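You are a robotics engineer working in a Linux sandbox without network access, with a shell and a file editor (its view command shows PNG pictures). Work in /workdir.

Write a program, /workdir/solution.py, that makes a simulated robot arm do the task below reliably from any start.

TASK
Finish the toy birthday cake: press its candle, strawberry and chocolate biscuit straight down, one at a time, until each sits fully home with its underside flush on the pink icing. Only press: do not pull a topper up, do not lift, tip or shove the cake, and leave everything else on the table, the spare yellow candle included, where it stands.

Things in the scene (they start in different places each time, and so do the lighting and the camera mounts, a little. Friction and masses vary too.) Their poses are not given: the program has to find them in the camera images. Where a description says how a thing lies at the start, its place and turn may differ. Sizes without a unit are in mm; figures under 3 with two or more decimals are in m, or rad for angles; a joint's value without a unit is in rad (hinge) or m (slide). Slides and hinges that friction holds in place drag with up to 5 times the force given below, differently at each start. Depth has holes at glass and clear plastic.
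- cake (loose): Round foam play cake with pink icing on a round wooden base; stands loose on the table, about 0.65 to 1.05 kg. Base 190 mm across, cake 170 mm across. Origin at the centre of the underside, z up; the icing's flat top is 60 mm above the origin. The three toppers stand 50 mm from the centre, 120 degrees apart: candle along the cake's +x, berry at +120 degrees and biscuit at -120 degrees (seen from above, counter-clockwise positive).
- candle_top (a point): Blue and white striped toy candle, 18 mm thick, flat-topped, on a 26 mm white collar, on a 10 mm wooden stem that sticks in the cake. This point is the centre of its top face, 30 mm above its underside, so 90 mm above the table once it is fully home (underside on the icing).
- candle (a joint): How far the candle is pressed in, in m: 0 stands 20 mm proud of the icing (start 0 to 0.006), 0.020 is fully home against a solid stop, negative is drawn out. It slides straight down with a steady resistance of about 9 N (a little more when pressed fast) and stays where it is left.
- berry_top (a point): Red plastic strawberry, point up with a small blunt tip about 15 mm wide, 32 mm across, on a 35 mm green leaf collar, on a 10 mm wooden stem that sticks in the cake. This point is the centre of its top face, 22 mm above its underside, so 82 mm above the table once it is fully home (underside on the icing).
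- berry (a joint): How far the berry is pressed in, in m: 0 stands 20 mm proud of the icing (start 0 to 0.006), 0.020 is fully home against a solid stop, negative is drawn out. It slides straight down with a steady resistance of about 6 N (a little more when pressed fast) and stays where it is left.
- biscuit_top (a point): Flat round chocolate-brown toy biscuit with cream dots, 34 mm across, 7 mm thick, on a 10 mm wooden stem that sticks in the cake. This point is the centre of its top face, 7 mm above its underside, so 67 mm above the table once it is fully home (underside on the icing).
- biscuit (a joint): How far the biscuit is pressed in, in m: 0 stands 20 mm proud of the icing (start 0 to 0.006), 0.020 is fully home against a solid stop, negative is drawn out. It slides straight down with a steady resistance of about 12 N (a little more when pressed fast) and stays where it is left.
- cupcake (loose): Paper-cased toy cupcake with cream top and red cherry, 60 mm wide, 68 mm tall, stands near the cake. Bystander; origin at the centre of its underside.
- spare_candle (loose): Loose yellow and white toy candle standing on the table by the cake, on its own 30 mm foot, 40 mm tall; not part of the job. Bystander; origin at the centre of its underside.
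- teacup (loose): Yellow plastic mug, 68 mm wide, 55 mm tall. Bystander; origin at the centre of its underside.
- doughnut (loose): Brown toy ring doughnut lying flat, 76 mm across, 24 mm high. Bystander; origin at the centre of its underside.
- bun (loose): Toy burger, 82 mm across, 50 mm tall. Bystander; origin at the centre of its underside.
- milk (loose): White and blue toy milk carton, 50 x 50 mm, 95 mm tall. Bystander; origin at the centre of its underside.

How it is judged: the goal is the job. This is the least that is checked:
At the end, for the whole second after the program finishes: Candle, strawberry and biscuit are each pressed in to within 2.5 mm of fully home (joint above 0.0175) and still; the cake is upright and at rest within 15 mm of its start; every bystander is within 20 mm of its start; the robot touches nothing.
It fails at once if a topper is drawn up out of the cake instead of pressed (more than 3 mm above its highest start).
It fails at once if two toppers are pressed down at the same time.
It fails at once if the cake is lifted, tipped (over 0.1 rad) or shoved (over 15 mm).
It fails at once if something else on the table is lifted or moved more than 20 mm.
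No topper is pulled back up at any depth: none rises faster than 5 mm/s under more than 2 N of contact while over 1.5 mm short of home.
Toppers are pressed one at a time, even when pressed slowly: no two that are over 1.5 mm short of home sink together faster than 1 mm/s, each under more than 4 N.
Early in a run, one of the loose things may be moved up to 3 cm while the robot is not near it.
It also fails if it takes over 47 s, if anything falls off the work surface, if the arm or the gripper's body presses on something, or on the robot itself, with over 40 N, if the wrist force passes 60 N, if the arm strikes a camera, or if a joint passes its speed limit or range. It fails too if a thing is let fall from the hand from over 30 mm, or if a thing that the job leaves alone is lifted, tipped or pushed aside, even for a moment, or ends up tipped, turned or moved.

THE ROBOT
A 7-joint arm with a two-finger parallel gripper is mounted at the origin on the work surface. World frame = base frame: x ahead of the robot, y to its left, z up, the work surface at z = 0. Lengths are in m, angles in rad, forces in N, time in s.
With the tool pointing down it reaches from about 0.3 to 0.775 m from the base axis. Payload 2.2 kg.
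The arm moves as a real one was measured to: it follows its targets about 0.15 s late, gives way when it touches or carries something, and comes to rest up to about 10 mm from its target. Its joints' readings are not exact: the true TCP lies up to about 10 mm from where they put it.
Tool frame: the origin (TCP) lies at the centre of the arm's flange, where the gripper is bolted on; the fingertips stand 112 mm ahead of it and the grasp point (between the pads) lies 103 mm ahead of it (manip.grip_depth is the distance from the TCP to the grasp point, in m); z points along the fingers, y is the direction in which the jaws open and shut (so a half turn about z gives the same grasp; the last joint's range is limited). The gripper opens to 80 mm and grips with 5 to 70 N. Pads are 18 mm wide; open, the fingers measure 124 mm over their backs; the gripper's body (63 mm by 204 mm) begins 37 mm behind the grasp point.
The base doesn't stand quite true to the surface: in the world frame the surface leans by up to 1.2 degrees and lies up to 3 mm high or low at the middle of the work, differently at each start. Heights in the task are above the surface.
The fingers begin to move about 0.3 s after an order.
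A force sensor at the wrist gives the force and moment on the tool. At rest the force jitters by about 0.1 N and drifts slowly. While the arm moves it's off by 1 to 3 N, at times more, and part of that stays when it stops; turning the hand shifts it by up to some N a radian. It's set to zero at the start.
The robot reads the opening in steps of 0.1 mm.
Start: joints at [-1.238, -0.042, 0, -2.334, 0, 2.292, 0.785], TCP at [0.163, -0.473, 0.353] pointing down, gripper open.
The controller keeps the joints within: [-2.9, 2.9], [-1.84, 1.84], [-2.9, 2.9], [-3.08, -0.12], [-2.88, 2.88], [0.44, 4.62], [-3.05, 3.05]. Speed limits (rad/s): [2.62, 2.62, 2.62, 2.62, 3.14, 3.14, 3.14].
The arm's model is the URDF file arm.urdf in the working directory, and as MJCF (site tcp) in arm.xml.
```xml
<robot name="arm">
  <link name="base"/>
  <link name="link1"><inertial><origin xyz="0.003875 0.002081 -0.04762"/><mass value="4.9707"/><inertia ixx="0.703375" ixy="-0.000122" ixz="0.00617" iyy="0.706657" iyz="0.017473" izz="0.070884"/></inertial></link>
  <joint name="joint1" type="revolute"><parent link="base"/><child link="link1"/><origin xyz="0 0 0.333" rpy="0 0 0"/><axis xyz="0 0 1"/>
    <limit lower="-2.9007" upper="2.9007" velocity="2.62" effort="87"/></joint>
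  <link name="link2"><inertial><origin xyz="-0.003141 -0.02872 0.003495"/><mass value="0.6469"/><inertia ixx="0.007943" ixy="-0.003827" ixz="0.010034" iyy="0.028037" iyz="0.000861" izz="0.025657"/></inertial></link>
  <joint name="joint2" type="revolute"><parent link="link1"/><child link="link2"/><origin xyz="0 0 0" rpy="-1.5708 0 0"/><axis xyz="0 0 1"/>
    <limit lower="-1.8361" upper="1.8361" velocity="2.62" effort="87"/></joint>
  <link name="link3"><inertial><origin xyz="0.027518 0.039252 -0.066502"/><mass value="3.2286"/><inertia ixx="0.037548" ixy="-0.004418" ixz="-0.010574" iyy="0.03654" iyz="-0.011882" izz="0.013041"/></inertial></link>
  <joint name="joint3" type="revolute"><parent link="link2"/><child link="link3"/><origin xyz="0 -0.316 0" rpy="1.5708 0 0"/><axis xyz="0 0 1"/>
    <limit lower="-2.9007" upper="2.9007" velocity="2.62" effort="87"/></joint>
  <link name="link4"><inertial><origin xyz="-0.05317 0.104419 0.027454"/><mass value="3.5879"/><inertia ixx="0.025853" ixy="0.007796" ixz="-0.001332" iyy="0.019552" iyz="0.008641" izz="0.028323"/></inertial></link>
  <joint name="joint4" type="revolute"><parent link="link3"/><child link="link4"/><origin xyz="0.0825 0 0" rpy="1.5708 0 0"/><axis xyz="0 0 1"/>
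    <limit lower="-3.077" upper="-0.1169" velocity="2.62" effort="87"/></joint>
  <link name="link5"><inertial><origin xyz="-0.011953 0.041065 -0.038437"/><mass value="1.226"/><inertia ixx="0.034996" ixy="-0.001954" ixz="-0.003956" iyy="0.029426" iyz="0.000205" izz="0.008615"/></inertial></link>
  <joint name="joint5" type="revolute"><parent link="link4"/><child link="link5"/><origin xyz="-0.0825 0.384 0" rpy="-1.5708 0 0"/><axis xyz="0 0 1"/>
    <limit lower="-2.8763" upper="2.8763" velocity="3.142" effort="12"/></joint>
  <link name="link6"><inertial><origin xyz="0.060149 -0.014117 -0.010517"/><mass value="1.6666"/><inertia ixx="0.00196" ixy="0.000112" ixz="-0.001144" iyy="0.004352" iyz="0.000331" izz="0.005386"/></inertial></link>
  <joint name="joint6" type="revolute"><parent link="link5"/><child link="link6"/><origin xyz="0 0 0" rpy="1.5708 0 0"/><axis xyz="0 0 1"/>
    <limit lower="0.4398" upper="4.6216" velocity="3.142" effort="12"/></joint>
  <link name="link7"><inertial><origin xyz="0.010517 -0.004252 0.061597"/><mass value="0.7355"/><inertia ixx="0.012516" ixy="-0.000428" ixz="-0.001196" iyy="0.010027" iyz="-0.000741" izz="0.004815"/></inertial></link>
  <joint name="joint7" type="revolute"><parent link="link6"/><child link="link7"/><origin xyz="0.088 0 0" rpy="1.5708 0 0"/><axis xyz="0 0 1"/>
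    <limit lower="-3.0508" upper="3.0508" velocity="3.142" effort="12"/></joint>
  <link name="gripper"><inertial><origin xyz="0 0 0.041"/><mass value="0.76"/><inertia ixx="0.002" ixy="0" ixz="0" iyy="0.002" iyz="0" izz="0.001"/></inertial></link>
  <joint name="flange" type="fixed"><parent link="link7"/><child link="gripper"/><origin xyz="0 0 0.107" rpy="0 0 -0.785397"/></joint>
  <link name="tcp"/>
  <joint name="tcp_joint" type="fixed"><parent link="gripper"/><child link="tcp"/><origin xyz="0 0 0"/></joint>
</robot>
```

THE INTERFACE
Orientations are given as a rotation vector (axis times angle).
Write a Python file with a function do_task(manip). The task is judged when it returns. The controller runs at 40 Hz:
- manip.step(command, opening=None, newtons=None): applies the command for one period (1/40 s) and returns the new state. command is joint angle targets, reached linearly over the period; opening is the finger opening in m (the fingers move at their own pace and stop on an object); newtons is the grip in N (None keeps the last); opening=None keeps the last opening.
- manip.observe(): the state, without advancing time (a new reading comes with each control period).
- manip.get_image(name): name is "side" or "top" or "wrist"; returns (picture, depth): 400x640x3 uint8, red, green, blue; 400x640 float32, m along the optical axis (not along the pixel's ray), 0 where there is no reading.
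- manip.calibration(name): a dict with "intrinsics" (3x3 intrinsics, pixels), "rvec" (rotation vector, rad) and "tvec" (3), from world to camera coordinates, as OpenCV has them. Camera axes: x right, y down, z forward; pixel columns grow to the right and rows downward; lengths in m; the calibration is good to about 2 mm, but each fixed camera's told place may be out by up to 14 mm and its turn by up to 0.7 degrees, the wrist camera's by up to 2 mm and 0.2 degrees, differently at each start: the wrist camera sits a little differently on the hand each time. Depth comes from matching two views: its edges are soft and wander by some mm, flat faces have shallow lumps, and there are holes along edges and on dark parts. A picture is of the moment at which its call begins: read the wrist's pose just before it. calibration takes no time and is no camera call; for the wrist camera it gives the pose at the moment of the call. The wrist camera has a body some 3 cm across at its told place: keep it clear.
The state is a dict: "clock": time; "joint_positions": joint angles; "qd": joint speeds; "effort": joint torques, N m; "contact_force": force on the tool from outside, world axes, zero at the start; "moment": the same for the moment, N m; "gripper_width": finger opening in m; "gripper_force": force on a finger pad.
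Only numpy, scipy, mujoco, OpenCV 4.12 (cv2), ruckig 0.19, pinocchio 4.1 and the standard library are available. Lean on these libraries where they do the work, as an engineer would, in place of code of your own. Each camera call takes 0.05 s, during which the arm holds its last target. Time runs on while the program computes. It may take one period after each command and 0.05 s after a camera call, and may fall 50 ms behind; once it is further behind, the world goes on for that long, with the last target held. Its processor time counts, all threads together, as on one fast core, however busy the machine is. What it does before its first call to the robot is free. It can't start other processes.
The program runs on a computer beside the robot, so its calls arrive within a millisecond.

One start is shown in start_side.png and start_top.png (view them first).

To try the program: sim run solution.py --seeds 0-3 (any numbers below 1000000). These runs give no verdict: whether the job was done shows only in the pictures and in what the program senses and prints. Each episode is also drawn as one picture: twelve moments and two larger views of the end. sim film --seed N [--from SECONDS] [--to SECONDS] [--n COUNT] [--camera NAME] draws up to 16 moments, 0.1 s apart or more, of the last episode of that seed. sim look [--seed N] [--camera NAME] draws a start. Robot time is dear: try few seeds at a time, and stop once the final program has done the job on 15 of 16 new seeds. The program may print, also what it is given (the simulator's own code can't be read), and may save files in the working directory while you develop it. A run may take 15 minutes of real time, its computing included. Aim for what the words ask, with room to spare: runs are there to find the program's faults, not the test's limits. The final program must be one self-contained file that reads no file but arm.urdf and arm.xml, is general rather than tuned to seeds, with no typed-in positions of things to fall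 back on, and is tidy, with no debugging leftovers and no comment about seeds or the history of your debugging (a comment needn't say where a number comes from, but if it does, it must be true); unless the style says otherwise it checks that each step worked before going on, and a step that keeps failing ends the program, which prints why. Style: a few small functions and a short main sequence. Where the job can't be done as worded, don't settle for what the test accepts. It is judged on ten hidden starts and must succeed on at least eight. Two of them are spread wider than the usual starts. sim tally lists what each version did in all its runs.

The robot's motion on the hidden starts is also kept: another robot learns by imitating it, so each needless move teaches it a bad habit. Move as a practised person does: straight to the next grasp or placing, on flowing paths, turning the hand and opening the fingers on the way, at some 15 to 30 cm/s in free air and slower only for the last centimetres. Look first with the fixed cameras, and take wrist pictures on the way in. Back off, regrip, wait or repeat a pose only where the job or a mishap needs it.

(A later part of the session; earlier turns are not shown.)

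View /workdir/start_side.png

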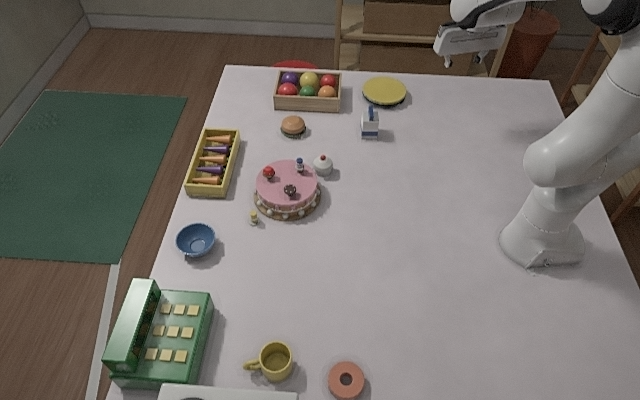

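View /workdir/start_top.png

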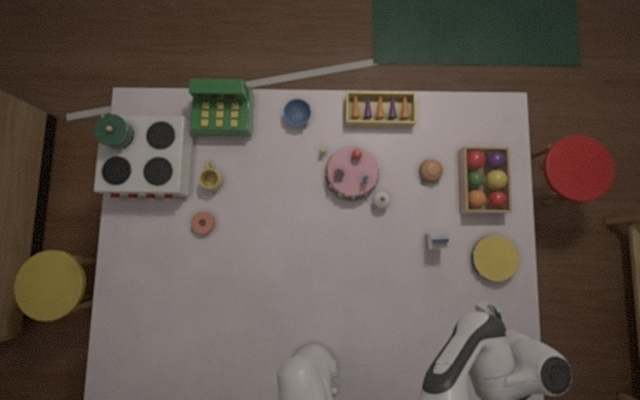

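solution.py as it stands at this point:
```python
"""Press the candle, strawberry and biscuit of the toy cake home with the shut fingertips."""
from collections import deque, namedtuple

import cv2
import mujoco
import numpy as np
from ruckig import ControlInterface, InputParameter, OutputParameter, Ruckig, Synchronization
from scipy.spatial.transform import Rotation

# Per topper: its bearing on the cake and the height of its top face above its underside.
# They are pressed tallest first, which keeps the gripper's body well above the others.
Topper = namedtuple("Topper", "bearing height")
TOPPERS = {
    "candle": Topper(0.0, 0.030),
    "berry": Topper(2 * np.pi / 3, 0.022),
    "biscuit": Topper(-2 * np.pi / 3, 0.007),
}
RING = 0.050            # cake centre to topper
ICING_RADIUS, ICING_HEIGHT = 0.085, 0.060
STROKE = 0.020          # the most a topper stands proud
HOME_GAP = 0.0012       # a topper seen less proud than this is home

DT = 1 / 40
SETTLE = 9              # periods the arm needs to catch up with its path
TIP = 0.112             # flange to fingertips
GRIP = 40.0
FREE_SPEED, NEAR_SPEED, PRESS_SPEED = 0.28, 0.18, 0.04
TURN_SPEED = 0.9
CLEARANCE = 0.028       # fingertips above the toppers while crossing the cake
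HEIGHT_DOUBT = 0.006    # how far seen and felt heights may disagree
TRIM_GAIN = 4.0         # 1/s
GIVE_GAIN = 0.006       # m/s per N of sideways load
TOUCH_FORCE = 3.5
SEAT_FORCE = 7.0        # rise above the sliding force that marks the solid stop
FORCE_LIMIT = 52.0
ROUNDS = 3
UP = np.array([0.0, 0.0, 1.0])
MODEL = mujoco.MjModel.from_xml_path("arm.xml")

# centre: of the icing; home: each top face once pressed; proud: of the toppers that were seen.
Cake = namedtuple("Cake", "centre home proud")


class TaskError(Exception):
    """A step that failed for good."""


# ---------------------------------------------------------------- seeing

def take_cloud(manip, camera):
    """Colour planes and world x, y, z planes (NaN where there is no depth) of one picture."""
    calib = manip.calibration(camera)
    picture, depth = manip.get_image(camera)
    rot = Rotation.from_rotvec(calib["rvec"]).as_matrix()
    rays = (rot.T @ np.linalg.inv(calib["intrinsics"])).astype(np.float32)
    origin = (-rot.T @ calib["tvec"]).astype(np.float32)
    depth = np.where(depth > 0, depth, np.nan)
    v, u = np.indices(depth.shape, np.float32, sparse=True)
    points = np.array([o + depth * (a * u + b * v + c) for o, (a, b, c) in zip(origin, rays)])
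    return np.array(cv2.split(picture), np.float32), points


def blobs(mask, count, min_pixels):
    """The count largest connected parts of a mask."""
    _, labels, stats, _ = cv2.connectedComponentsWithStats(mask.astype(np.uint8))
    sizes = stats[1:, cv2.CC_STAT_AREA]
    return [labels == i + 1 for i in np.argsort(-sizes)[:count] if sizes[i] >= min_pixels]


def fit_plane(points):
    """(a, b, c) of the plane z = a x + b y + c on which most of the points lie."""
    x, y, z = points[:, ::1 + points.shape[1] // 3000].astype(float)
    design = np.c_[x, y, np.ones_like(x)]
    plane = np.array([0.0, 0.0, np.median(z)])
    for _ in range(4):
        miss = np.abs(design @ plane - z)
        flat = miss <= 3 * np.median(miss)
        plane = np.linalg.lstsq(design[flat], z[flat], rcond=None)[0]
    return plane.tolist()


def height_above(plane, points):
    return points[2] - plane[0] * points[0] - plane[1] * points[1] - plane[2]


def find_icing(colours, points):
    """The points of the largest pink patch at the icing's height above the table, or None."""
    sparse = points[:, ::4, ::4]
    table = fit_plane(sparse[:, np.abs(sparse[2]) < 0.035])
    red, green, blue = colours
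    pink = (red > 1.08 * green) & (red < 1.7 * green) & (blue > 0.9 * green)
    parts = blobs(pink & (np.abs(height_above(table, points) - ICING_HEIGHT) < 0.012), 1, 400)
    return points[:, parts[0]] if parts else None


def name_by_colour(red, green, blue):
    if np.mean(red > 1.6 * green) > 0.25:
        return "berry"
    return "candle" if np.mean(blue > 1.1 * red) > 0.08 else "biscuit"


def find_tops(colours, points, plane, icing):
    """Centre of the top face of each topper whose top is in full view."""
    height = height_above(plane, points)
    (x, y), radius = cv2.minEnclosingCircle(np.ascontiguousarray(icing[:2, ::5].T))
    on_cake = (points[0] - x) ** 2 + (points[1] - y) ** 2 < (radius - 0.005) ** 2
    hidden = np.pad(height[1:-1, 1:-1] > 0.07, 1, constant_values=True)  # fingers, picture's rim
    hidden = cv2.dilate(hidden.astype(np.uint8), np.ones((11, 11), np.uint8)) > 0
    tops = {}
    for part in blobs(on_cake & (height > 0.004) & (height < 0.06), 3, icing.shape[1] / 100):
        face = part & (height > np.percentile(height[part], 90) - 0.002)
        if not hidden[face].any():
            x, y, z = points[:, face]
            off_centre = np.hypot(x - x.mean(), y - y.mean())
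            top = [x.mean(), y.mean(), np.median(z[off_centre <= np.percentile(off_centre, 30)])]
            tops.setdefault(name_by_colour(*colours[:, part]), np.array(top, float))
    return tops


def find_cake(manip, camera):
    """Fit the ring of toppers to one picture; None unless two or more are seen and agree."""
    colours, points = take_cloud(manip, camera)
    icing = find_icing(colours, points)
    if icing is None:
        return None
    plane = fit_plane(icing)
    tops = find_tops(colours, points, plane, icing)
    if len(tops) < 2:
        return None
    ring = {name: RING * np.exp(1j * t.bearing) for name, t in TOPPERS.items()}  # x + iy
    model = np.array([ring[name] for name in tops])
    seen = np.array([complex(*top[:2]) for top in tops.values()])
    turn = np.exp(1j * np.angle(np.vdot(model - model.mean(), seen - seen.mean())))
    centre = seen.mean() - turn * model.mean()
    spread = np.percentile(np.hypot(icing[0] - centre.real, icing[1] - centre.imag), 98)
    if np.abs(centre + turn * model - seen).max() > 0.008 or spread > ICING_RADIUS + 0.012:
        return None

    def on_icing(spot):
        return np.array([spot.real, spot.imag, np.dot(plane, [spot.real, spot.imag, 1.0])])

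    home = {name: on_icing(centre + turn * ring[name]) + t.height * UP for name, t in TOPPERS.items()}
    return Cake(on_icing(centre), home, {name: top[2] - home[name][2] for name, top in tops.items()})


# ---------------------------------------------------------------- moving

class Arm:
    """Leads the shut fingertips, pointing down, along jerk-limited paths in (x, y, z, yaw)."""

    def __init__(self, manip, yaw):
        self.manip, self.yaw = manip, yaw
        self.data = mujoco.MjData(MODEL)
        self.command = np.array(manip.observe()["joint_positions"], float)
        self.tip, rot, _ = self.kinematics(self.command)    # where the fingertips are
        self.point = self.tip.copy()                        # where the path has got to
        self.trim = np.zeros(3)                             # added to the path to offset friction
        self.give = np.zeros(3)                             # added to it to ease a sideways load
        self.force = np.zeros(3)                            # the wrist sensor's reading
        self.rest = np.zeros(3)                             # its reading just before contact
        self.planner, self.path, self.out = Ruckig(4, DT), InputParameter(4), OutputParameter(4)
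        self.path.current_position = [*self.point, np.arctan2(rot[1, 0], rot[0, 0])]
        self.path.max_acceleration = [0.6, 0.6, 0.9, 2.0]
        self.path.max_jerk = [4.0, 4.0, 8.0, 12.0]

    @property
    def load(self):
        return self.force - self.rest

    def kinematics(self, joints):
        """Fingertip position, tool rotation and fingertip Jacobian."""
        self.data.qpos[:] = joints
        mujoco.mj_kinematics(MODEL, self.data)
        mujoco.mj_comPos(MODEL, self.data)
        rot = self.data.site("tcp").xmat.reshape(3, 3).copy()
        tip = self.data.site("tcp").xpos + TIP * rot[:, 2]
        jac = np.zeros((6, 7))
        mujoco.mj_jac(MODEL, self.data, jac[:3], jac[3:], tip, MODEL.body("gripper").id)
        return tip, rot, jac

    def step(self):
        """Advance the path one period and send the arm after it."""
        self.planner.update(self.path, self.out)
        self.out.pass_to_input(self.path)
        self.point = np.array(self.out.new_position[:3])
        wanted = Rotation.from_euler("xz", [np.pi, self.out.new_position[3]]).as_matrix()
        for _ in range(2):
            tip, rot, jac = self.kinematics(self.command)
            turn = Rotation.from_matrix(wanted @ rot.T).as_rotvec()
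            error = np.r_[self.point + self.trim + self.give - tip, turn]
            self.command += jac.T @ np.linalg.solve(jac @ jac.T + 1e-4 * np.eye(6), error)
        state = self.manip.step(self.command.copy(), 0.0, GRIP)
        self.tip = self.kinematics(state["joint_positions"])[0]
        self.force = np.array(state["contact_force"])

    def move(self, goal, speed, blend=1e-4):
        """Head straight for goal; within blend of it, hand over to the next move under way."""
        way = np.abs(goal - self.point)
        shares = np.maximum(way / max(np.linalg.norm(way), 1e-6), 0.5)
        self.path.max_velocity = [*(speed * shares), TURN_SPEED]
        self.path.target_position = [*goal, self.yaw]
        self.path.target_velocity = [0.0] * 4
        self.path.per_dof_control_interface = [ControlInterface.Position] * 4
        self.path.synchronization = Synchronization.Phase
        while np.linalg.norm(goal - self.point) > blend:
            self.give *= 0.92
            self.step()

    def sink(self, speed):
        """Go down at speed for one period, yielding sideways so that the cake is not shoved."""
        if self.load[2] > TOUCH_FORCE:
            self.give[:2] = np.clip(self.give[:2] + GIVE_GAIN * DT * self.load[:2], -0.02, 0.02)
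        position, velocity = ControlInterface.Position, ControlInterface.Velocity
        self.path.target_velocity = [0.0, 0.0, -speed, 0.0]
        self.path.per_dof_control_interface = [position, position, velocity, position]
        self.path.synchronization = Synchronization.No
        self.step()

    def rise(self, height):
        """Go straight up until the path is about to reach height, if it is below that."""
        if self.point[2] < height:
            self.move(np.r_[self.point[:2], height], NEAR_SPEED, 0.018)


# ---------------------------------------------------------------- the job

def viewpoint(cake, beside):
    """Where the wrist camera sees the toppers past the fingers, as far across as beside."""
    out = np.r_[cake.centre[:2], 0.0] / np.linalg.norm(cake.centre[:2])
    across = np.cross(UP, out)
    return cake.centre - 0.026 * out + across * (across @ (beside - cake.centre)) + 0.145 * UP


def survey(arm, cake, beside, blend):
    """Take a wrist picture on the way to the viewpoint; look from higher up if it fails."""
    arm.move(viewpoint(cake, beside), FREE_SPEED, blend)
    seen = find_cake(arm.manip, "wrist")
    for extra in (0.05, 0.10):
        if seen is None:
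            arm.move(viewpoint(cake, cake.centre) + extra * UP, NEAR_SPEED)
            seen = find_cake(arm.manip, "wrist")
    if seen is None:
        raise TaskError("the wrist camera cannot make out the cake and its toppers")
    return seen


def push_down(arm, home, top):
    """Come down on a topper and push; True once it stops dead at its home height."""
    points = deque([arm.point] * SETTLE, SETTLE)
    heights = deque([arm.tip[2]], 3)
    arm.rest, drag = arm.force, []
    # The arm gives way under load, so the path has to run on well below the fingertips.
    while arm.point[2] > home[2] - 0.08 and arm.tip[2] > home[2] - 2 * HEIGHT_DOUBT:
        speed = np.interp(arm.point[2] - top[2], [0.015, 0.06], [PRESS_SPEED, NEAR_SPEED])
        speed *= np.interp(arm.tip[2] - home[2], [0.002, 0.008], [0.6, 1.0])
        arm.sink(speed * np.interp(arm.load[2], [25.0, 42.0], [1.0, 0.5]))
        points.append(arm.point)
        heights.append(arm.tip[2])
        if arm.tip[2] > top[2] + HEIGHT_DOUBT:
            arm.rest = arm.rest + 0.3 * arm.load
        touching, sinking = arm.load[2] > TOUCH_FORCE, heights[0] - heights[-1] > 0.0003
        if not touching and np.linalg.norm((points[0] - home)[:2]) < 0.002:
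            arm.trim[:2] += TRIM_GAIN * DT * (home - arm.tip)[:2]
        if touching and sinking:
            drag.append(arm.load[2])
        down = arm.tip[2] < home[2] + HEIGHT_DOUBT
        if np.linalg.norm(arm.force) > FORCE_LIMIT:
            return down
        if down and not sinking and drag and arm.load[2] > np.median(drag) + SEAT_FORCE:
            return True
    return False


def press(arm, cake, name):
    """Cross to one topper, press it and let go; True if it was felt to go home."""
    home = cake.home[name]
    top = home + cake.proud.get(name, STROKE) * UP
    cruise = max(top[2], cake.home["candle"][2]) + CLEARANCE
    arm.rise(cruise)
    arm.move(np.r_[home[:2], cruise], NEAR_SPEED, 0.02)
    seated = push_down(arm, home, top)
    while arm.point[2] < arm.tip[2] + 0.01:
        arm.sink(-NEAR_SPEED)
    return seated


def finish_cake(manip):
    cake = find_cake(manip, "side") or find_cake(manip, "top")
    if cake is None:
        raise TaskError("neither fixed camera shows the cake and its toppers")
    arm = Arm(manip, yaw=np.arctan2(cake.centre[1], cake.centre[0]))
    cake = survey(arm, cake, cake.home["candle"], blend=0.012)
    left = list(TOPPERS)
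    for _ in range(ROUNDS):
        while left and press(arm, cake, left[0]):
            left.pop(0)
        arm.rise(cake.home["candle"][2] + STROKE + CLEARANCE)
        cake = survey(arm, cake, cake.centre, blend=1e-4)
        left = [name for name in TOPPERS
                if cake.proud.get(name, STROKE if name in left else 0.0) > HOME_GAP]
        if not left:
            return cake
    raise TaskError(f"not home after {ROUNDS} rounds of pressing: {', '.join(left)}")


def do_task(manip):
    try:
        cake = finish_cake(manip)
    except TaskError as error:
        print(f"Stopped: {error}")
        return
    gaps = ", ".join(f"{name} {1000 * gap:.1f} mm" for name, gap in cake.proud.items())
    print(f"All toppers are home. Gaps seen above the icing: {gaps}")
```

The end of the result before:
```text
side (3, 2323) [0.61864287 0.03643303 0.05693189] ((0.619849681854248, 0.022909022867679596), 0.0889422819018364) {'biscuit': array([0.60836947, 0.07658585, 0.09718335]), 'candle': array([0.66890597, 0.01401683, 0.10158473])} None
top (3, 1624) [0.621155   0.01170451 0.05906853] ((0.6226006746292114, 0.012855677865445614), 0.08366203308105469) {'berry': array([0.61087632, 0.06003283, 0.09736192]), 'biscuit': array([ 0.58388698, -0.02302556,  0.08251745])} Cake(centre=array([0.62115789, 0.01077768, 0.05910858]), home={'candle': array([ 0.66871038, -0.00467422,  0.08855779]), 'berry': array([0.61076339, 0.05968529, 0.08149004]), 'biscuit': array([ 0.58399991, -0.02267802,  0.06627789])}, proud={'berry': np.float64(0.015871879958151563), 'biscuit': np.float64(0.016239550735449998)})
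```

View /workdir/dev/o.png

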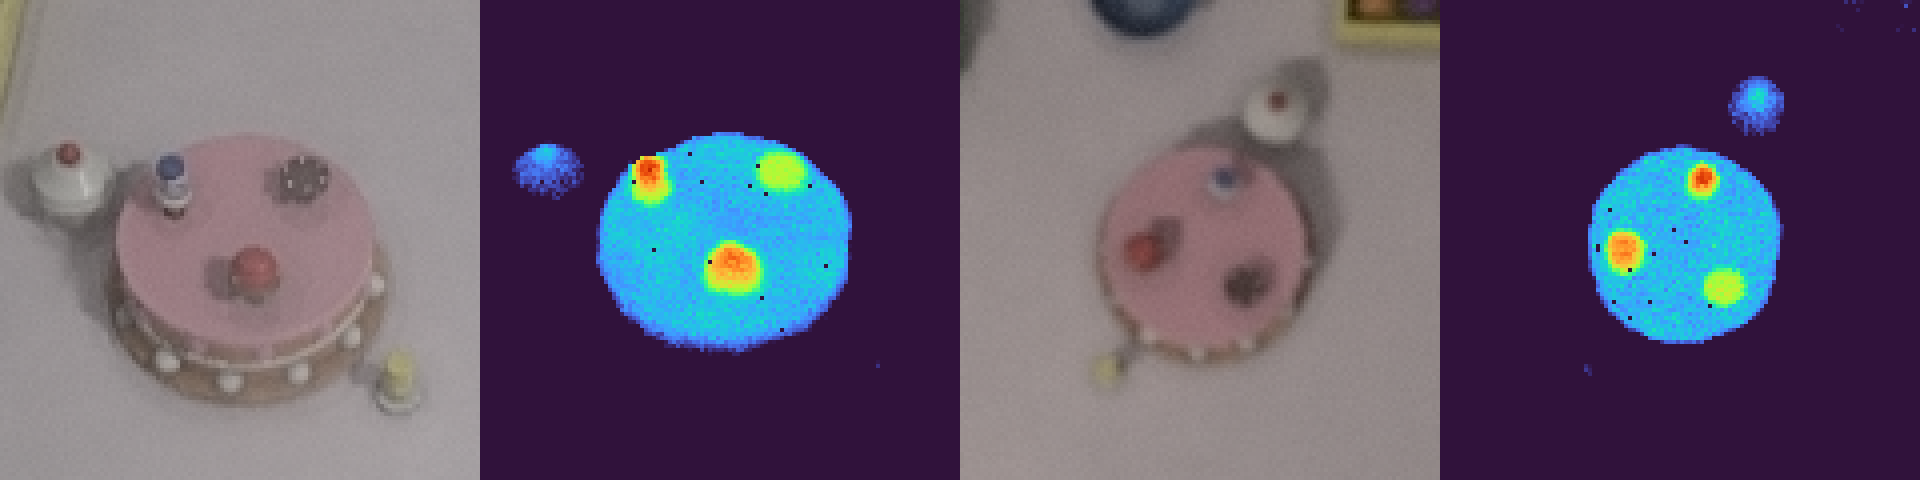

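```bash
cd /workdir; python - <<'E'
s=open('solution.py').read()
s=s.replace("from collections import deque, namedtuple\n","from collections import deque, namedtuple\nfrom itertools import permutations\n")
a=s.index("# Per topper"); b=s.index("ICING_RADIUS, ICING")
s=s[:a]+'''# Per topper: its place on the cake as x + iy, the height of its top face above its underside,
# and whether it is redder (+1) or bluer (-1) than the icing.
# They are pressed tallest first, which keeps the gripper's body well above the others.
Topper = namedtuple("Topper", "place height warmth")
TOPPERS = {
    "candle": Topper(0.05, 0.030, -1),
    "berry": Topper(0.05 * np.exp(2j * np.pi / 3), 0.022, +1),
    "biscuit": Topper(0.05 * np.exp(-2j * np.pi / 3), 0.007, 0),
}
'''+s[b:]
s=s.replace('"""The points of the largest pink patch','"""Mask of the largest pink patch').replace("return points[:, parts[0]] if parts else None","return parts[0] if parts else None")
a=s.index("def name_by_colour"); b=s.index("# ---------------------------------------------------------------- moving")
s=s[:a]+'''def warmth(colours):
    red, _, blue = colours.mean(axis=1)
    return (red - blue) / (red + blue)


def find_tops(points, plane, icing):
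    """(centre of the top face, mask) of each topper whose top is in full view."""
    height = height_above(plane, points)
    (x, y), radius = cv2.minEnclosingCircle(np.ascontiguousarray(icing[:2, ::5].T))
    on_cake = (points[0] - x) ** 2 + (points[1] - y) ** 2 < (radius - 0.005) ** 2
    hidden = np.pad(height[1:-1, 1:-1] > 0.07, 1, constant_values=True)  # fingers, picture's rim
    hidden = cv2.dilate(hidden.astype(np.uint8), np.ones((11, 11), np.uint8)) > 0
    tops = []
    for part in blobs(on_cake & (height > 0.004) & (height < 0.06), 3, icing.shape[1] / 100):
        face = part & (height > np.percentile(height[part], 90) - 0.002)
        if not hidden[face].any():
            x, y, z = points[:, face].astype(float)
            off_centre = np.hypot(x - x.mean(), y - y.mean())
            middle = off_centre <= np.percentile(off_centre, 30)
            tops.append((np.array([x.mean(), y.mean(), np.median(z[middle])]), part))
    return tops


def fit_cake(tops, plane, icing):
    """The cake that carries these named tops, or None if they or the icing do not fit it."""
    model = np.array([TOPPERS[name].place for name in tops])
    seen = np.array([complex(*top[:2]) for top in tops.values()])
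    turn = np.exp(1j * np.angle(np.vdot(model - model.mean(), seen - seen.mean())))
    centre = seen.mean() - turn * model.mean()
    spread = np.percentile(np.hypot(icing[0] - centre.real, icing[1] - centre.imag), 98)
    if np.abs(centre + turn * model - seen).max() > 0.008 or spread > ICING_RADIUS + 0.012:
        return None

    def on_icing(spot):
        return np.array([spot.real, spot.imag, np.dot(plane, [spot.real, spot.imag, 1.0])])

    home = {name: on_icing(centre + turn * t.place) + t.height * UP for name, t in TOPPERS.items()}
    return Cake(on_icing(centre), home, {name: top[2] - home[name][2] for name, top in tops.items()})


def find_cake(manip, camera):
    """The cake in one picture, toppers named by colour; None unless two or more are seen."""
    colours, points = take_cloud(manip, camera)
    patch = find_icing(colours, points)
    if patch is None:
        return None
    icing = points[:, patch]
    plane = fit_plane(icing)
    found = find_tops(points, plane, icing)
    if len(found) < 2:
        return None
    tints = np.array([warmth(colours[:, part]) for _, part in found]) - warmth(colours[:, patch])
    names = max(permutations(TOPPERS, len(found)),
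                key=lambda order: tints @ [TOPPERS[name].warmth for name in order])
    return fit_cake({name: top for name, (top, _) in zip(names, found)}, plane, icing)


'''+s[b:]
# choose among the labellings that fit the geometry
a=s.index("    names = max(permutations"); b=s.index("# ---------------------------------------------------------------- moving")
s=s[:a]+'''    for names in sorted(permutations(TOPPERS, len(found)),
                        key=lambda order: -tints @ [TOPPERS[name].warmth for name in order]):
        cake = fit_cake({name: top for name, (top, _) in zip(names, found)}, plane, icing)
        if cake:
            return cake
    return None


'''+s[b:]
s=s.replace('"""The cake in one picture, toppers named by colour; None unless two or more are seen."""','"""The cake in one picture, with the best-matching names that fit two or more toppers."""')
open('solution.py','w').write(s)
E
cat > dev/e.py <<'E'
import pickle,glob,numpy as np,sys,time
sys.path.insert(0,'.');from solution import *
np.set_printoptions(precision=2,suppress=True)
class M:
    def __init__(s,p,z,c):s.a=p,z;s.c=c
    def calibration(s,n):return s.c
    def get_image(s,n):return s.a
yaw=lambda k:k and round(np.degrees(np.arctan2(*(k.home['candle']-k.centre)[1::-1])))
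for f in sorted(glob.glob('dev/*.pkl')+glob.glob('dev/old/*.pkl')):
    d=pickle.load(open(f,'rb'));im=d['img'] if 'img' in d else [(n,*d[n],0) for n in('side','top')]
    out=[]
    for n,p,z,c,s in im:
        t=time.process_time();k=find_cake(M(p,z,c),n);t=time.process_time()-t
        alt=[yaw(find_cake(M(np.clip(p*np.array(g)+h,0,255).astype('u1'),z,c),n)) for g,h in(((.7,.7,.7),40),((1.08,1,.92),0),((.92,1,1.08),0),((.4,.4,.4),0))]
        out.append('%s %s/%s%s %dms'%(n[0],yaw(k),k and len(k.proud),'' if all((a is None)==(k is None) and (a is None or abs(a-yaw(k))<5) for a in alt) else alt,t*1e3))
    print(' | '.join(out))
E
python dev/e.py
python - <<'E'
t=open('/workdir/dev/f.py').read();t=t[t.index('_fc=find_cake'):].replace('home[2]+.004','home[2]+.010')
open('/workdir/dev/f.py','w').write(open('/workdir/solution.py').read()+'\n'+t)
E
sim run dev/f.py --seeds 10
```

```text
s 146/3 48ms | w 147/2 11ms | w 148/3 14ms
s -160/3 9ms | w -161/2 11ms | w -161/3 15ms
s -86/3 9ms | w -86/3 14ms | w -86/3 15ms
s -160/3 9ms | w -161/2 12ms | w -160/3 14ms
s 143/3 9ms | w 142/2 11ms | w 142/3 15ms
s -158/3 9ms | w -158/3 14ms | w -158/3 16ms
s -13/3 10ms | w -13/2 14ms | w -13/3 18ms
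s 35/3 10ms | w 35/3 14ms | w 34/3 16ms
s -85/3 10ms | w -84/3 13ms | w -84/3 15ms
s 78/3 10ms | w 79/2 11ms | w 79/3 15ms
s 146/3 10ms | t 147/3 9ms | w None/None 6ms | w 147/2 11ms | w 147/2 15ms | w 147/2 19ms | w None/None 13ms
s -160/3 10ms | t -162/3 9ms | w None/None 11ms | w -161/2 12ms | w -161/3 15ms | w -161/2 19ms | w -161/2 15ms
s -158/3 9ms | t -158/3 9ms | w None/None 11ms | w -158/2 12ms | w -158/2 15ms | w -158/2 18ms | w -158/3 19ms
s 35/3 10ms | w 35/3 14ms | w 34/3 17ms
s -13/3 10ms | w -13/2 13ms | w -13/3 16ms
s -85/3 10ms | w -84/3 14ms | w -84/3 17ms
s 78/3 10ms | w 79/2 12ms | w 79/3 16ms
s -15/3 10ms | t -17/3 10ms
seed 10: ran (17.0 s)
  peaks (forces smoothed over 0.04 s; joint_speed as a share of its limit): {'wrist_N': 25.48, 'joint_speed': 0.25}
  printed:
    side 0.05 {'berry': 18.7, 'biscuit': 15.6, 'candle': 17.7}
    wrist 2.7 {'berry': 17.9, 'biscuit': 14.7}
    push True
    push True
    wrist 12.15 {'berry': 2.0, 'biscuit': -0.1, 'candle': -0.2}
    push True
    wrist 15.7 {'berry': -0.5, 'biscuit': -0.1, 'candle': -0.2}
    All toppers are home. Gaps seen above the icing: berry -0.5 mm, biscuit -0.1 mm, candle -0.2 mm
seed 10 drawn, picture: /workdir/pics/film_23_10.png
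1 run
```

```bash
cd /workdir; sim run solution.py --seeds 100-107
```

```text
seed 100: ran (13.37 s)
  peaks (forces smoothed over 0.04 s; joint_speed as a share of its limit): {'wrist_N': 26.91, 'joint_speed': 0.26}
  printed:
    All toppers are home. Gaps seen above the icing: biscuit 0.0 mm, berry -0.5 mm, candle -0.1 mm
seed 101: ran (13.07 s)
  peaks (forces smoothed over 0.04 s; joint_speed as a share of its limit): {'wrist_N': 27.2, 'joint_speed': 0.23}
  printed:
    All toppers are home. Gaps seen above the icing: biscuit -0.0 mm, berry -0.5 mm, candle 0.1 mm
seed 102: ran (12.17 s)
  peaks (forces smoothed over 0.04 s; joint_speed as a share of its limit): {'wrist_N': 30.84, 'joint_speed': 0.25}
  printed:
    All toppers are home. Gaps seen above the icing: biscuit -0.0 mm, berry -0.7 mm, candle -0.2 mm
seed 103: ran (12.65 s)
  peaks (forces smoothed over 0.04 s; joint_speed as a share of its limit): {'wrist_N': 28.45, 'joint_speed': 0.22}
  printed:
    All toppers are home. Gaps seen above the icing: berry -0.3 mm, biscuit 0.1 mm, candle -0.2 mm
seed 104: ran (14.57 s)
  peaks (forces smoothed over 0.04 s; joint_speed as a share of its limit): {'wrist_N': 26.1, 'joint_speed': 0.27}
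  printed:
    All toppers are home. Gaps seen above the icing: biscuit -0.1 mm, berry -0.3 mm, candle -0.0 mm
seed 105: ran (13.15 s)
  peaks (forces smoothed over 0.04 s; joint_speed as a share of its limit): {'wrist_N': 27.42, 'joint_speed': 0.25}
  printed:
    All toppers are home. Gaps seen above the icing: berry -0.5 mm, biscuit 0.0 mm, candle 0.1 mm
seed 106: ran (12.7 s)
  peaks (forces smoothed over 0.04 s; joint_speed as a share of its limit): {'wrist_N': 30.72, 'joint_speed': 0.24}
  printed:
    All toppers are home. Gaps seen above the icing: berry -0.6 mm, biscuit -0.1 mm, candle -0.3 mm
seed 107: ran (12.77 s)
  peaks (forces smoothed over 0.04 s; joint_speed as a share of its limit): {'wrist_N': 29.72, 'joint_speed': 0.22}
  printed:
    All toppers are home. Gaps seen above the icing: berry -0.5 mm, biscuit -0.1 mm, candle -0.1 mm
seed 100 drawn, picture: /workdir/pics/film_31_100.png
seed 101 drawn, picture: /workdir/pics/film_31_101.png
seed 102 drawn, picture: /workdir/pics/film_31_102.png
seed 103 drawn, picture: /workdir/pics/film_31_103.png
seed 104 drawn, picture: /workdir/pics/film_31_104.png
seed 105 drawn, picture: /workdir/pics/film_31_105.png
seed 106 drawn, picture: /workdir/pics/film_31_106.png
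seed 107 drawn, picture: /workdir/pics/film_31_107.png
8 run
```

View /workdir/pics/film_31_104.png

```bash
cd /workdir; sim film --seed 104 --from 2.4 --to 13.6 --n 16 --camera wrist
```

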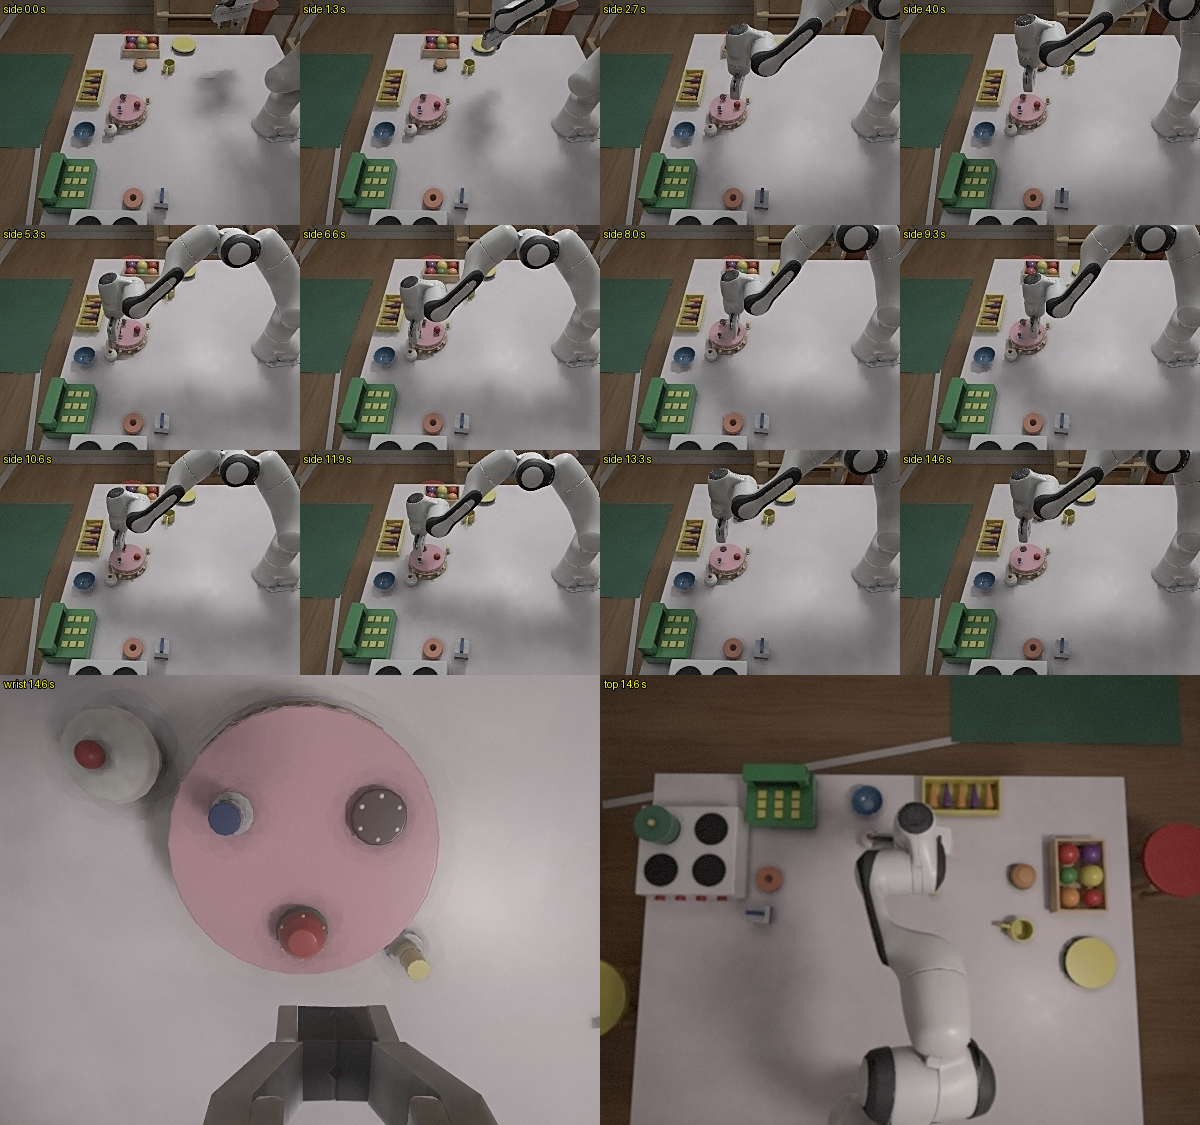

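```text
picture: /workdir/pics/part_0_104.png
```

View /workdir/pics/part_0_104.png

```bash
cd /workdir; cat > dev/v.py <<'E'
import pickle,glob,numpy as np,sys,cv2
sys.path.insert(0,'.');from solution import *
np.set_printoptions(precision=0,suppress=True)
class M:
    def __init__(s,p,z,c):s.a=p,z;s.c=c
    def calibration(s,n):return s.c
    def get_image(s,n):return s.a
for f in sorted(glob.glob('dev/run*.pkl')+glob.glob('dev/old/run*.pkl')):
    d=pickle.load(open(f,'rb'));o=[]
    for n,p,z,c,s in d['img'][1:]:
        k=find_cake(M(p,z,c),n)
        if not k:o.append('None');continue
        v=cv2.projectPoints(np.array([k.home[a]+k.proud.get(a,.018)*UP for a in TOPPERS]),c['rvec'],c['tvec'],c['intrinsics'],None)[0][:,0,1]
        o.append('%d rows %s'%(len(k.proud),np.sort(v)))
    print(o)
E
python dev/v.py
```

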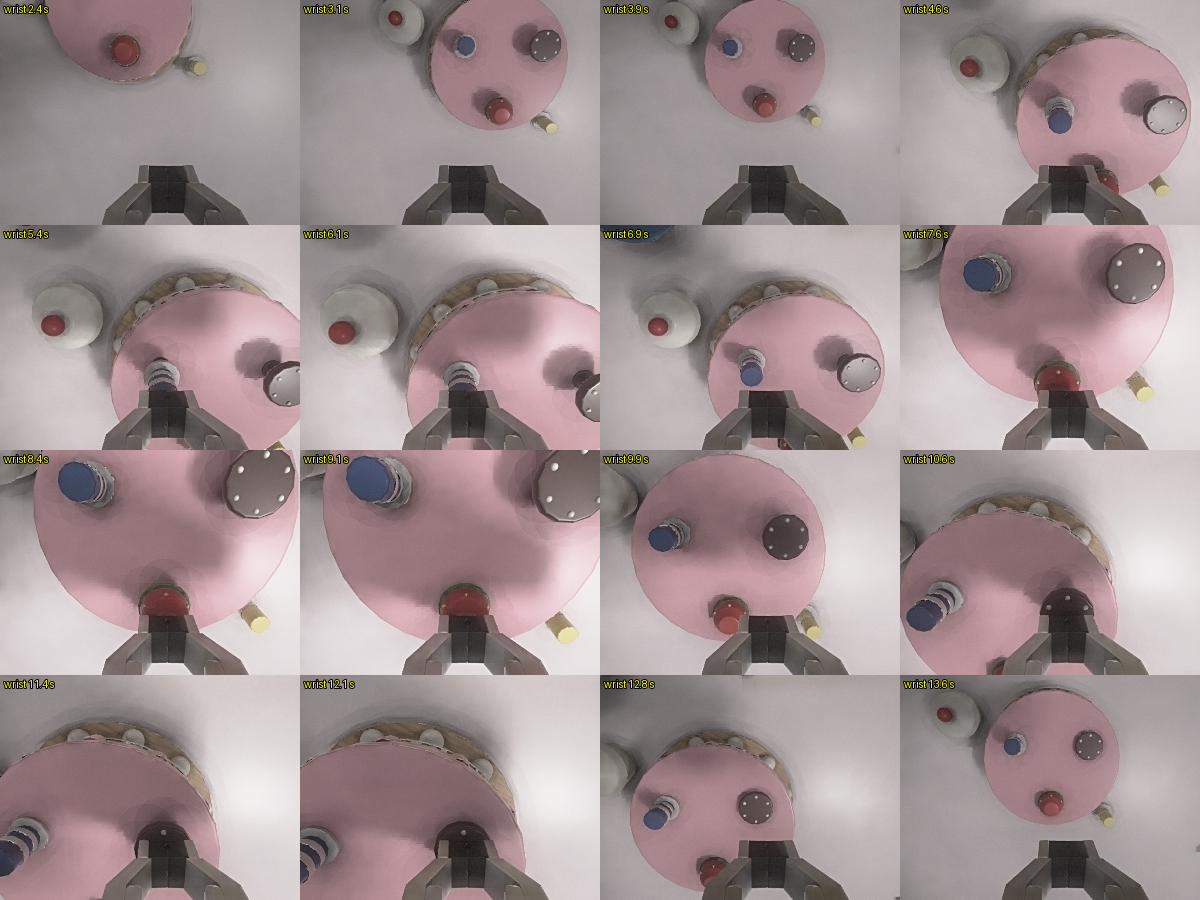

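```text
['2 rows [-20.  80. 165.]', '3 rows [ 56. 144. 204.]']
['2 rows [ -8.  74. 175.]', '3 rows [ 81. 126. 223.]']
['3 rows [ 33.  79. 189.]', '3 rows [108. 162. 238.]']
['2 rows [ 15.  90. 192.]', '3 rows [132. 176. 273.]']
['2 rows [ 26.  84. 185.]', '3 rows [124. 187. 270.]']
['3 rows [ 56. 120. 223.]', '3 rows [135. 175. 275.]']
['2 rows [ -9. 145. 156.]', '3 rows [ 91. 206. 224.]']
['3 rows [ 33. 106. 200.]', '3 rows [126. 188. 264.]']
['3 rows [ 36. 116. 192.]', '3 rows [ 99. 183. 235.]']
['2 rows [ 20.  68. 180.]', '3 rows [137. 179. 271.]']
['3 rows [ 33. 106. 200.]', '3 rows [133. 194. 269.]']
['2 rows [ -9. 145. 156.]', '3 rows [100. 213. 230.]']
['3 rows [ 36. 116. 192.]', '3 rows [103. 187. 238.]']
['2 rows [ 20.  68. 180.]', '3 rows [143. 185. 276.]']
```

```bash
cd /workdir; python - <<'E'
s=open('solution.py').read()
a=s.index("def viewpoint"); b=s.index("def push_down")
s=s[:a]+'''def viewpoint(cake, beside, back):
    """A spot over the cake, back from its centre towards the base and as far across as beside."""
    out = np.r_[cake.centre[:2], 0.0] / np.linalg.norm(cake.centre[:2])
    across = np.cross(UP, out)
    return cake.centre - back * out + across * (across @ (beside - cake.centre)) + VIEW_HEIGHT * UP


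def survey(arm, view, blend=ARRIVED):
    """Take a wrist picture on the way to view; failing that, at view and then from higher up."""
    for extra, within in ((0.0, blend), (0.0, ARRIVED), (0.05, ARRIVED), (0.12, ARRIVED)):
        arm.move(view + extra * UP, FREE_SPEED, within)
        cake = find_cake(arm.manip, "wrist")
        if cake:
            return cake
    raise TaskError("the wrist camera cannot make out the cake and its toppers")


'''+s[b:]
s=s.replace('survey(arm, cake, cake.home["candle"], blend=0.012)','survey(arm, viewpoint(cake, cake.home["candle"], back=0.008), blend=0.012)')
s=s.replace('survey(arm, cake, cake.centre, blend=1e-4)','survey(arm, viewpoint(cake, cake.centre, back=0.026))')
s=s.replace("speed, blend=1e-4):","speed, blend):")
s=s.replace("HEIGHT_DOUBT = ","VIEW_HEIGHT = 0.145     # fingertips above the icing for a wrist picture\nARRIVED = 1e-4\nHEIGHT_DOUBT = ",1)
open('solution.py','w').write(s)
E
sim run solution.py --seeds 104 | head -4; sim run solution.py --seeds 200-207
```

```text
seed 104: ran (13.57 s)
  peaks (forces smoothed over 0.04 s; joint_speed as a share of its limit): {'wrist_N': 25.15, 'joint_speed': 0.27}
  printed:
    All toppers are home. Gaps seen above the icing: biscuit 0.0 mm, berry -0.5 mm, candle -0.0 mm
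seed 200: ran (12.9 s)
  peaks (forces smoothed over 0.04 s; joint_speed as a share of its limit): {'wrist_N': 31.94, 'joint_speed': 0.22}
  printed:
    All toppers are home. Gaps seen above the icing: berry -0.4 mm, biscuit 0.1 mm, candle -0.2 mm
seed 201: ran (13.07 s)
  peaks (forces smoothed over 0.04 s; joint_speed as a share of its limit): {'wrist_N': 26.09, 'joint_speed': 0.23}
  printed:
    All toppers are home. Gaps seen above the icing: biscuit 0.0 mm, berry -0.5 mm, candle 0.0 mm
seed 202: ran (12.87 s)
  peaks (forces smoothed over 0.04 s; joint_speed as a share of its limit): {'wrist_N': 29.71, 'joint_speed': 0.24}
  printed:
    All toppers are home. Gaps seen above the icing: berry -0.4 mm, biscuit -0.0 mm, candle -0.1 mm
seed 203: ran (12.87 s)
  peaks (forces smoothed over 0.04 s; joint_speed as a share of its limit): {'wrist_N': 28.04, 'joint_speed': 0.26}
  printed:
    All toppers are home. Gaps seen above the icing: biscuit 0.0 mm, berry -0.7 mm, candle -0.3 mm
seed 204: ran (13.35 s)
  peaks (forces smoothed over 0.04 s; joint_speed as a share of its limit): {'wrist_N': 25.46, 'joint_speed': 0.27}
  printed:
    All toppers are home. Gaps seen above the icing: biscuit -0.1 mm, berry -0.5 mm, candle 0.1 mm
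seed 205: ran (12.82 s)
  peaks (forces smoothed over 0.04 s; joint_speed as a share of its limit): {'wrist_N': 25.41, 'joint_speed': 0.26}
  printed:
    All toppers are home. Gaps seen above the icing: berry -0.5 mm, biscuit -0.1 mm, candle -0.0 mm
seed 206: ran (12.97 s)
  peaks (forces smoothed over 0.04 s; joint_speed as a share of its limit): {'wrist_N': 25.9, 'joint_speed': 0.3}
  printed:
    All toppers are home. Gaps seen above the icing: berry -0.4 mm, biscuit 0.1 mm, candle 0.1 mm
seed 207: ran (13.1 s)
  peaks (forces smoothed over 0.04 s; joint_speed as a share of its limit): {'wrist_N': 30.51, 'joint_speed': 0.27}
  printed:
    All toppers are home. Gaps seen above the icing: biscuit 0.0 mm, berry -0.7 mm, candle -0.2 mm
seed 200 drawn, picture: /workdir/pics/film_40_200.png
seed 201 drawn, picture: /workdir/pics/film_40_201.png
seed 202 drawn, picture: /workdir/pics/film_40_202.png
seed 203 drawn, picture: /workdir/pics/film_40_203.png
seed 204 drawn, picture: /workdir/pics/film_40_204.png
seed 205 drawn, picture: /workdir/pics/film_40_205.png
seed 206 drawn, picture: /workdir/pics/film_40_206.png
seed 207 drawn, picture: /workdir/pics/film_40_207.png
8 run
```

```bash
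cd /workdir; sim run solution.py --seeds 208-215 | grep -v drawn; sim tally; python - <<'E'
import cv2,glob,numpy as np
o=[]
for s in range(200,216):
    im=cv2.imread(sorted(glob.glob(f'pics/film_*_{s}.png'))[-1])
    a=im[50:225,20:240];b=im[500:675,920:1140];w=cv2.resize(im[675:,:600],(233,175))
    o.append(np.hstack([a,b,w]))
cv2.imwrite('dev/o.png',np.vstack([np.hstack(o[i:i+2]) for i in range(0,16,2)]))
E
sed -n 1,50p solution.py
```

View /workdir/dev/o.png

```text
seed 208: ran (13.0 s)
  peaks (forces smoothed over 0.04 s; joint_speed as a share of its limit): {'wrist_N': 26.22, 'joint_speed': 0.26}
  printed:
    All toppers are home. Gaps seen above the icing: berry -0.6 mm, biscuit -0.0 mm, candle -0.0 mm
seed 209: ran (13.27 s)
  peaks (forces smoothed over 0.04 s; joint_speed as a share of its limit): {'wrist_N': 30.68, 'joint_speed': 0.27}
  printed:
    All toppers are home. Gaps seen above the icing: biscuit -0.1 mm, berry -0.6 mm, candle -0.1 mm
seed 210: ran (13.2 s)
  peaks (forces smoothed over 0.04 s; joint_speed as a share of its limit): {'wrist_N': 25.41, 'joint_speed': 0.29}
  printed:
    All toppers are home. Gaps seen above the icing: berry -0.5 mm, biscuit -0.0 mm, candle -0.1 mm
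seed 211: ran (13.07 s)
  peaks (forces smoothed over 0.04 s; joint_speed as a share of its limit): {'wrist_N': 26.38, 'joint_speed': 0.24}
  printed:
    All toppers are home. Gaps seen above the icing: berry -0.5 mm, biscuit -0.0 mm, candle 0.0 mm
seed 212: ran (12.57 s)
  peaks (forces smoothed over 0.04 s; joint_speed as a share of its limit): {'wrist_N': 28.23, 'joint_speed': 0.19}
  printed:
    All toppers are home. Gaps seen above the icing: berry -0.5 mm, biscuit 0.1 mm, candle -0.1 mm
seed 213: ran (13.25 s)
  peaks (forces smoothed over 0.04 s; joint_speed as a share of its limit): {'wrist_N': 25.73, 'joint_speed': 0.24}
  printed:
    All toppers are home. Gaps seen above the icing: biscuit 0.1 mm, berry -0.5 mm, candle -0.2 mm
seed 214: ran (12.95 s)
  peaks (forces smoothed over 0.04 s; joint_speed as a share of its limit): {'wrist_N': 30.02, 'joint_speed': 0.27}
  printed:
    All toppers are home. Gaps seen above the icing: biscuit -0.1 mm, berry -0.5 mm, candle -0.2 mm
seed 215: ran (12.95 s)
  peaks (forces smoothed over 0.04 s; joint_speed as a share of its limit): {'wrist_N': 29.21, 'joint_speed': 0.26}
  printed:
    All toppers are home. Gaps seen above the icing: biscuit 0.0 mm, berry -0.6 mm, candle -0.2 mm
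8 run
version 1, dev/grab.py: 3 runs, on seeds 0-1,10; peak wrist force 0 N, highest fall 0 mm, largest shift of a thing to be left alone 0 mm
version 2, dev/probe.py: 3 runs, on seeds 0-2; peak wrist force 2 N, highest fall 0 mm, largest shift of a thing to be left alone 0 mm
version 3, dev/t.py: 2 runs, on seeds 0-1; peak wrist force 42 N, highest fall 0 mm, largest shift of a thing to be left alone 1 mm
version 4, dev/t.py: 4 runs, on seeds 1-4; peak wrist force 34 N, highest fall 0 mm, largest shift of a thing to be left alone 2 mm
version 5, dev/t.py: 4 runs, on seeds 5-8; peak wrist force 40 N, highest fall 0 mm, largest shift of a thing to be left alone 5 mm
version 6, dev/t.py: 4 runs, on seeds 5-8; peak wrist force 33 N, highest fall 0 mm, largest shift of a thing to be left alone 1 mm
version 7, dev/f.py: 2 runs, on seeds 9-10; peak wrist force 27 N, highest fall 0 mm, largest shift of a thing to be left alone 1 mm
version 8, dev/f.py: 1 runs, on seeds 10; peak wrist force 26 N, highest fall 0 mm, largest shift of a thing to be left alone 1 mm
version 9, solution.py: 8 runs, on seeds 100-107; peak wrist force 31 N, highest fall 0 mm, largest shift of a thing to be left alone 2 mm
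version 10, solution.py as it stands: 17 runs, on seeds 104,200-215; peak wrist force 32 N, highest fall 0 mm, largest shift of a thing to be left alone 2 mm
"""Press the candle, strawberry and biscuit of the toy cake home with the shut fingertips."""
from collections import deque, namedtuple
from itertools import permutations

import cv2
import mujoco
import numpy as np
from ruckig import ControlInterface, InputParameter, OutputParameter, Ruckig, Synchronization
from scipy.spatial.transform import Rotation

# Per topper: its place on the cake as x + iy, the height of its top face above its underside,
# and whether it is redder (+1) or bluer (-1) than the icing.
# They are pressed tallest first, which keeps the gripper's body well above the others.
Topper = namedtuple("Topper", "place height warmth")
TOPPERS = {
    "candle": Topper(0.05, 0.030, -1),
    "berry": Topper(0.05 * np.exp(2j * np.pi / 3), 0.022, +1),
    "biscuit": Topper(0.05 * np.exp(-2j * np.pi / 3), 0.007, 0),
}
ICING_RADIUS, ICING_HEIGHT = 0.085, 0.060
STROKE = 0.020          # the most a topper stands proud
HOME_GAP = 0.0012       # a topper seen less proud than this is home

DT = 1 / 40
SETTLE = 9              # periods the arm needs to catch up with its path
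TIP = 0.112             # flange to fingertips
GRIP = 40.0
FREE_SPEED, NEAR_SPEED, PRESS_SPEED = 0.28, 0.18, 0.04
TURN_SPEED = 0.9
CLEARANCE = 0.028       # fingertips above the toppers while crossing the cake
VIEW_HEIGHT = 0.145     # fingertips above the icing for a wrist picture
ARRIVED = 1e-4
HEIGHT_DOUBT = 0.006    # how far seen and felt heights may disagree
TRIM_GAIN = 4.0         # 1/s
GIVE_GAIN = 0.006       # m/s per N of sideways load
TOUCH_FORCE = 3.5
SEAT_FORCE = 7.0        # rise above the sliding force that marks the solid stop
FORCE_LIMIT = 52.0
ROUNDS = 3
UP = np.array([0.0, 0.0, 1.0])
MODEL = mujoco.MjModel.from_xml_path("arm.xml")

# centre: of the icing; home: each top face once pressed; proud: of the toppers that were seen.
Cake = namedtuple("Cake", "centre home proud")


class TaskError(Exception):
    """A step that failed for good."""
```

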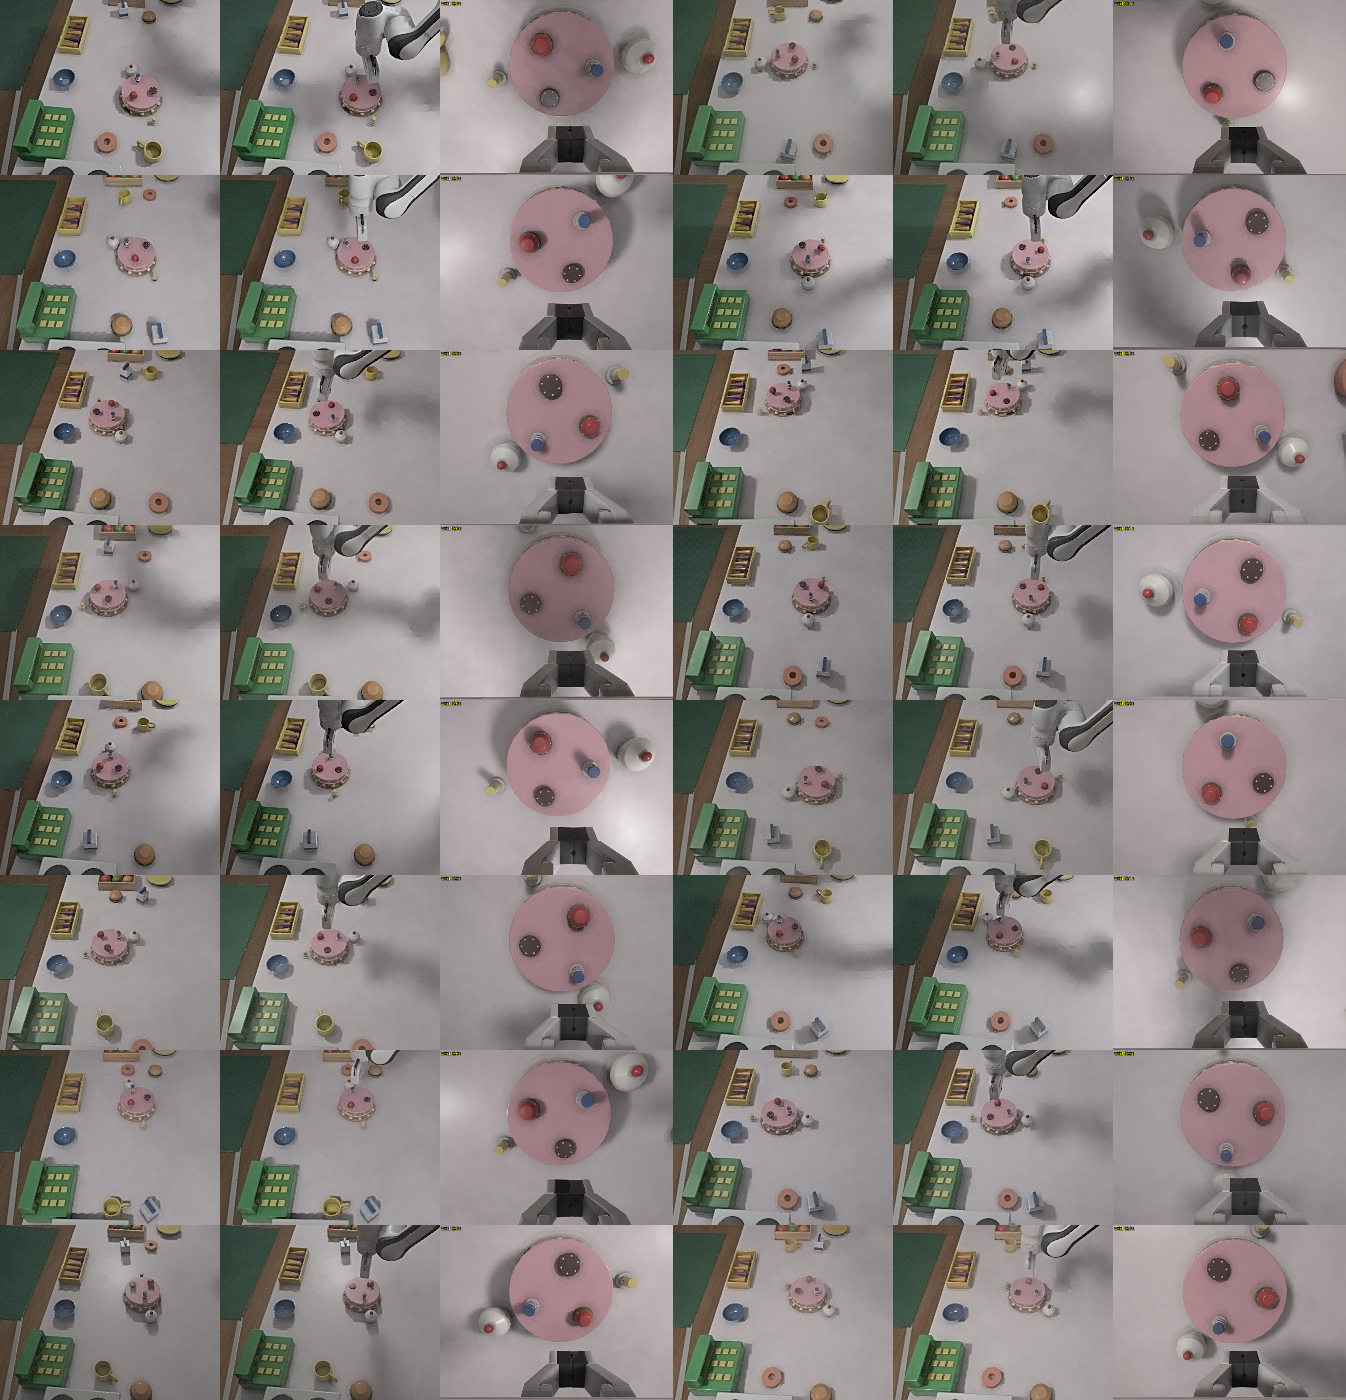

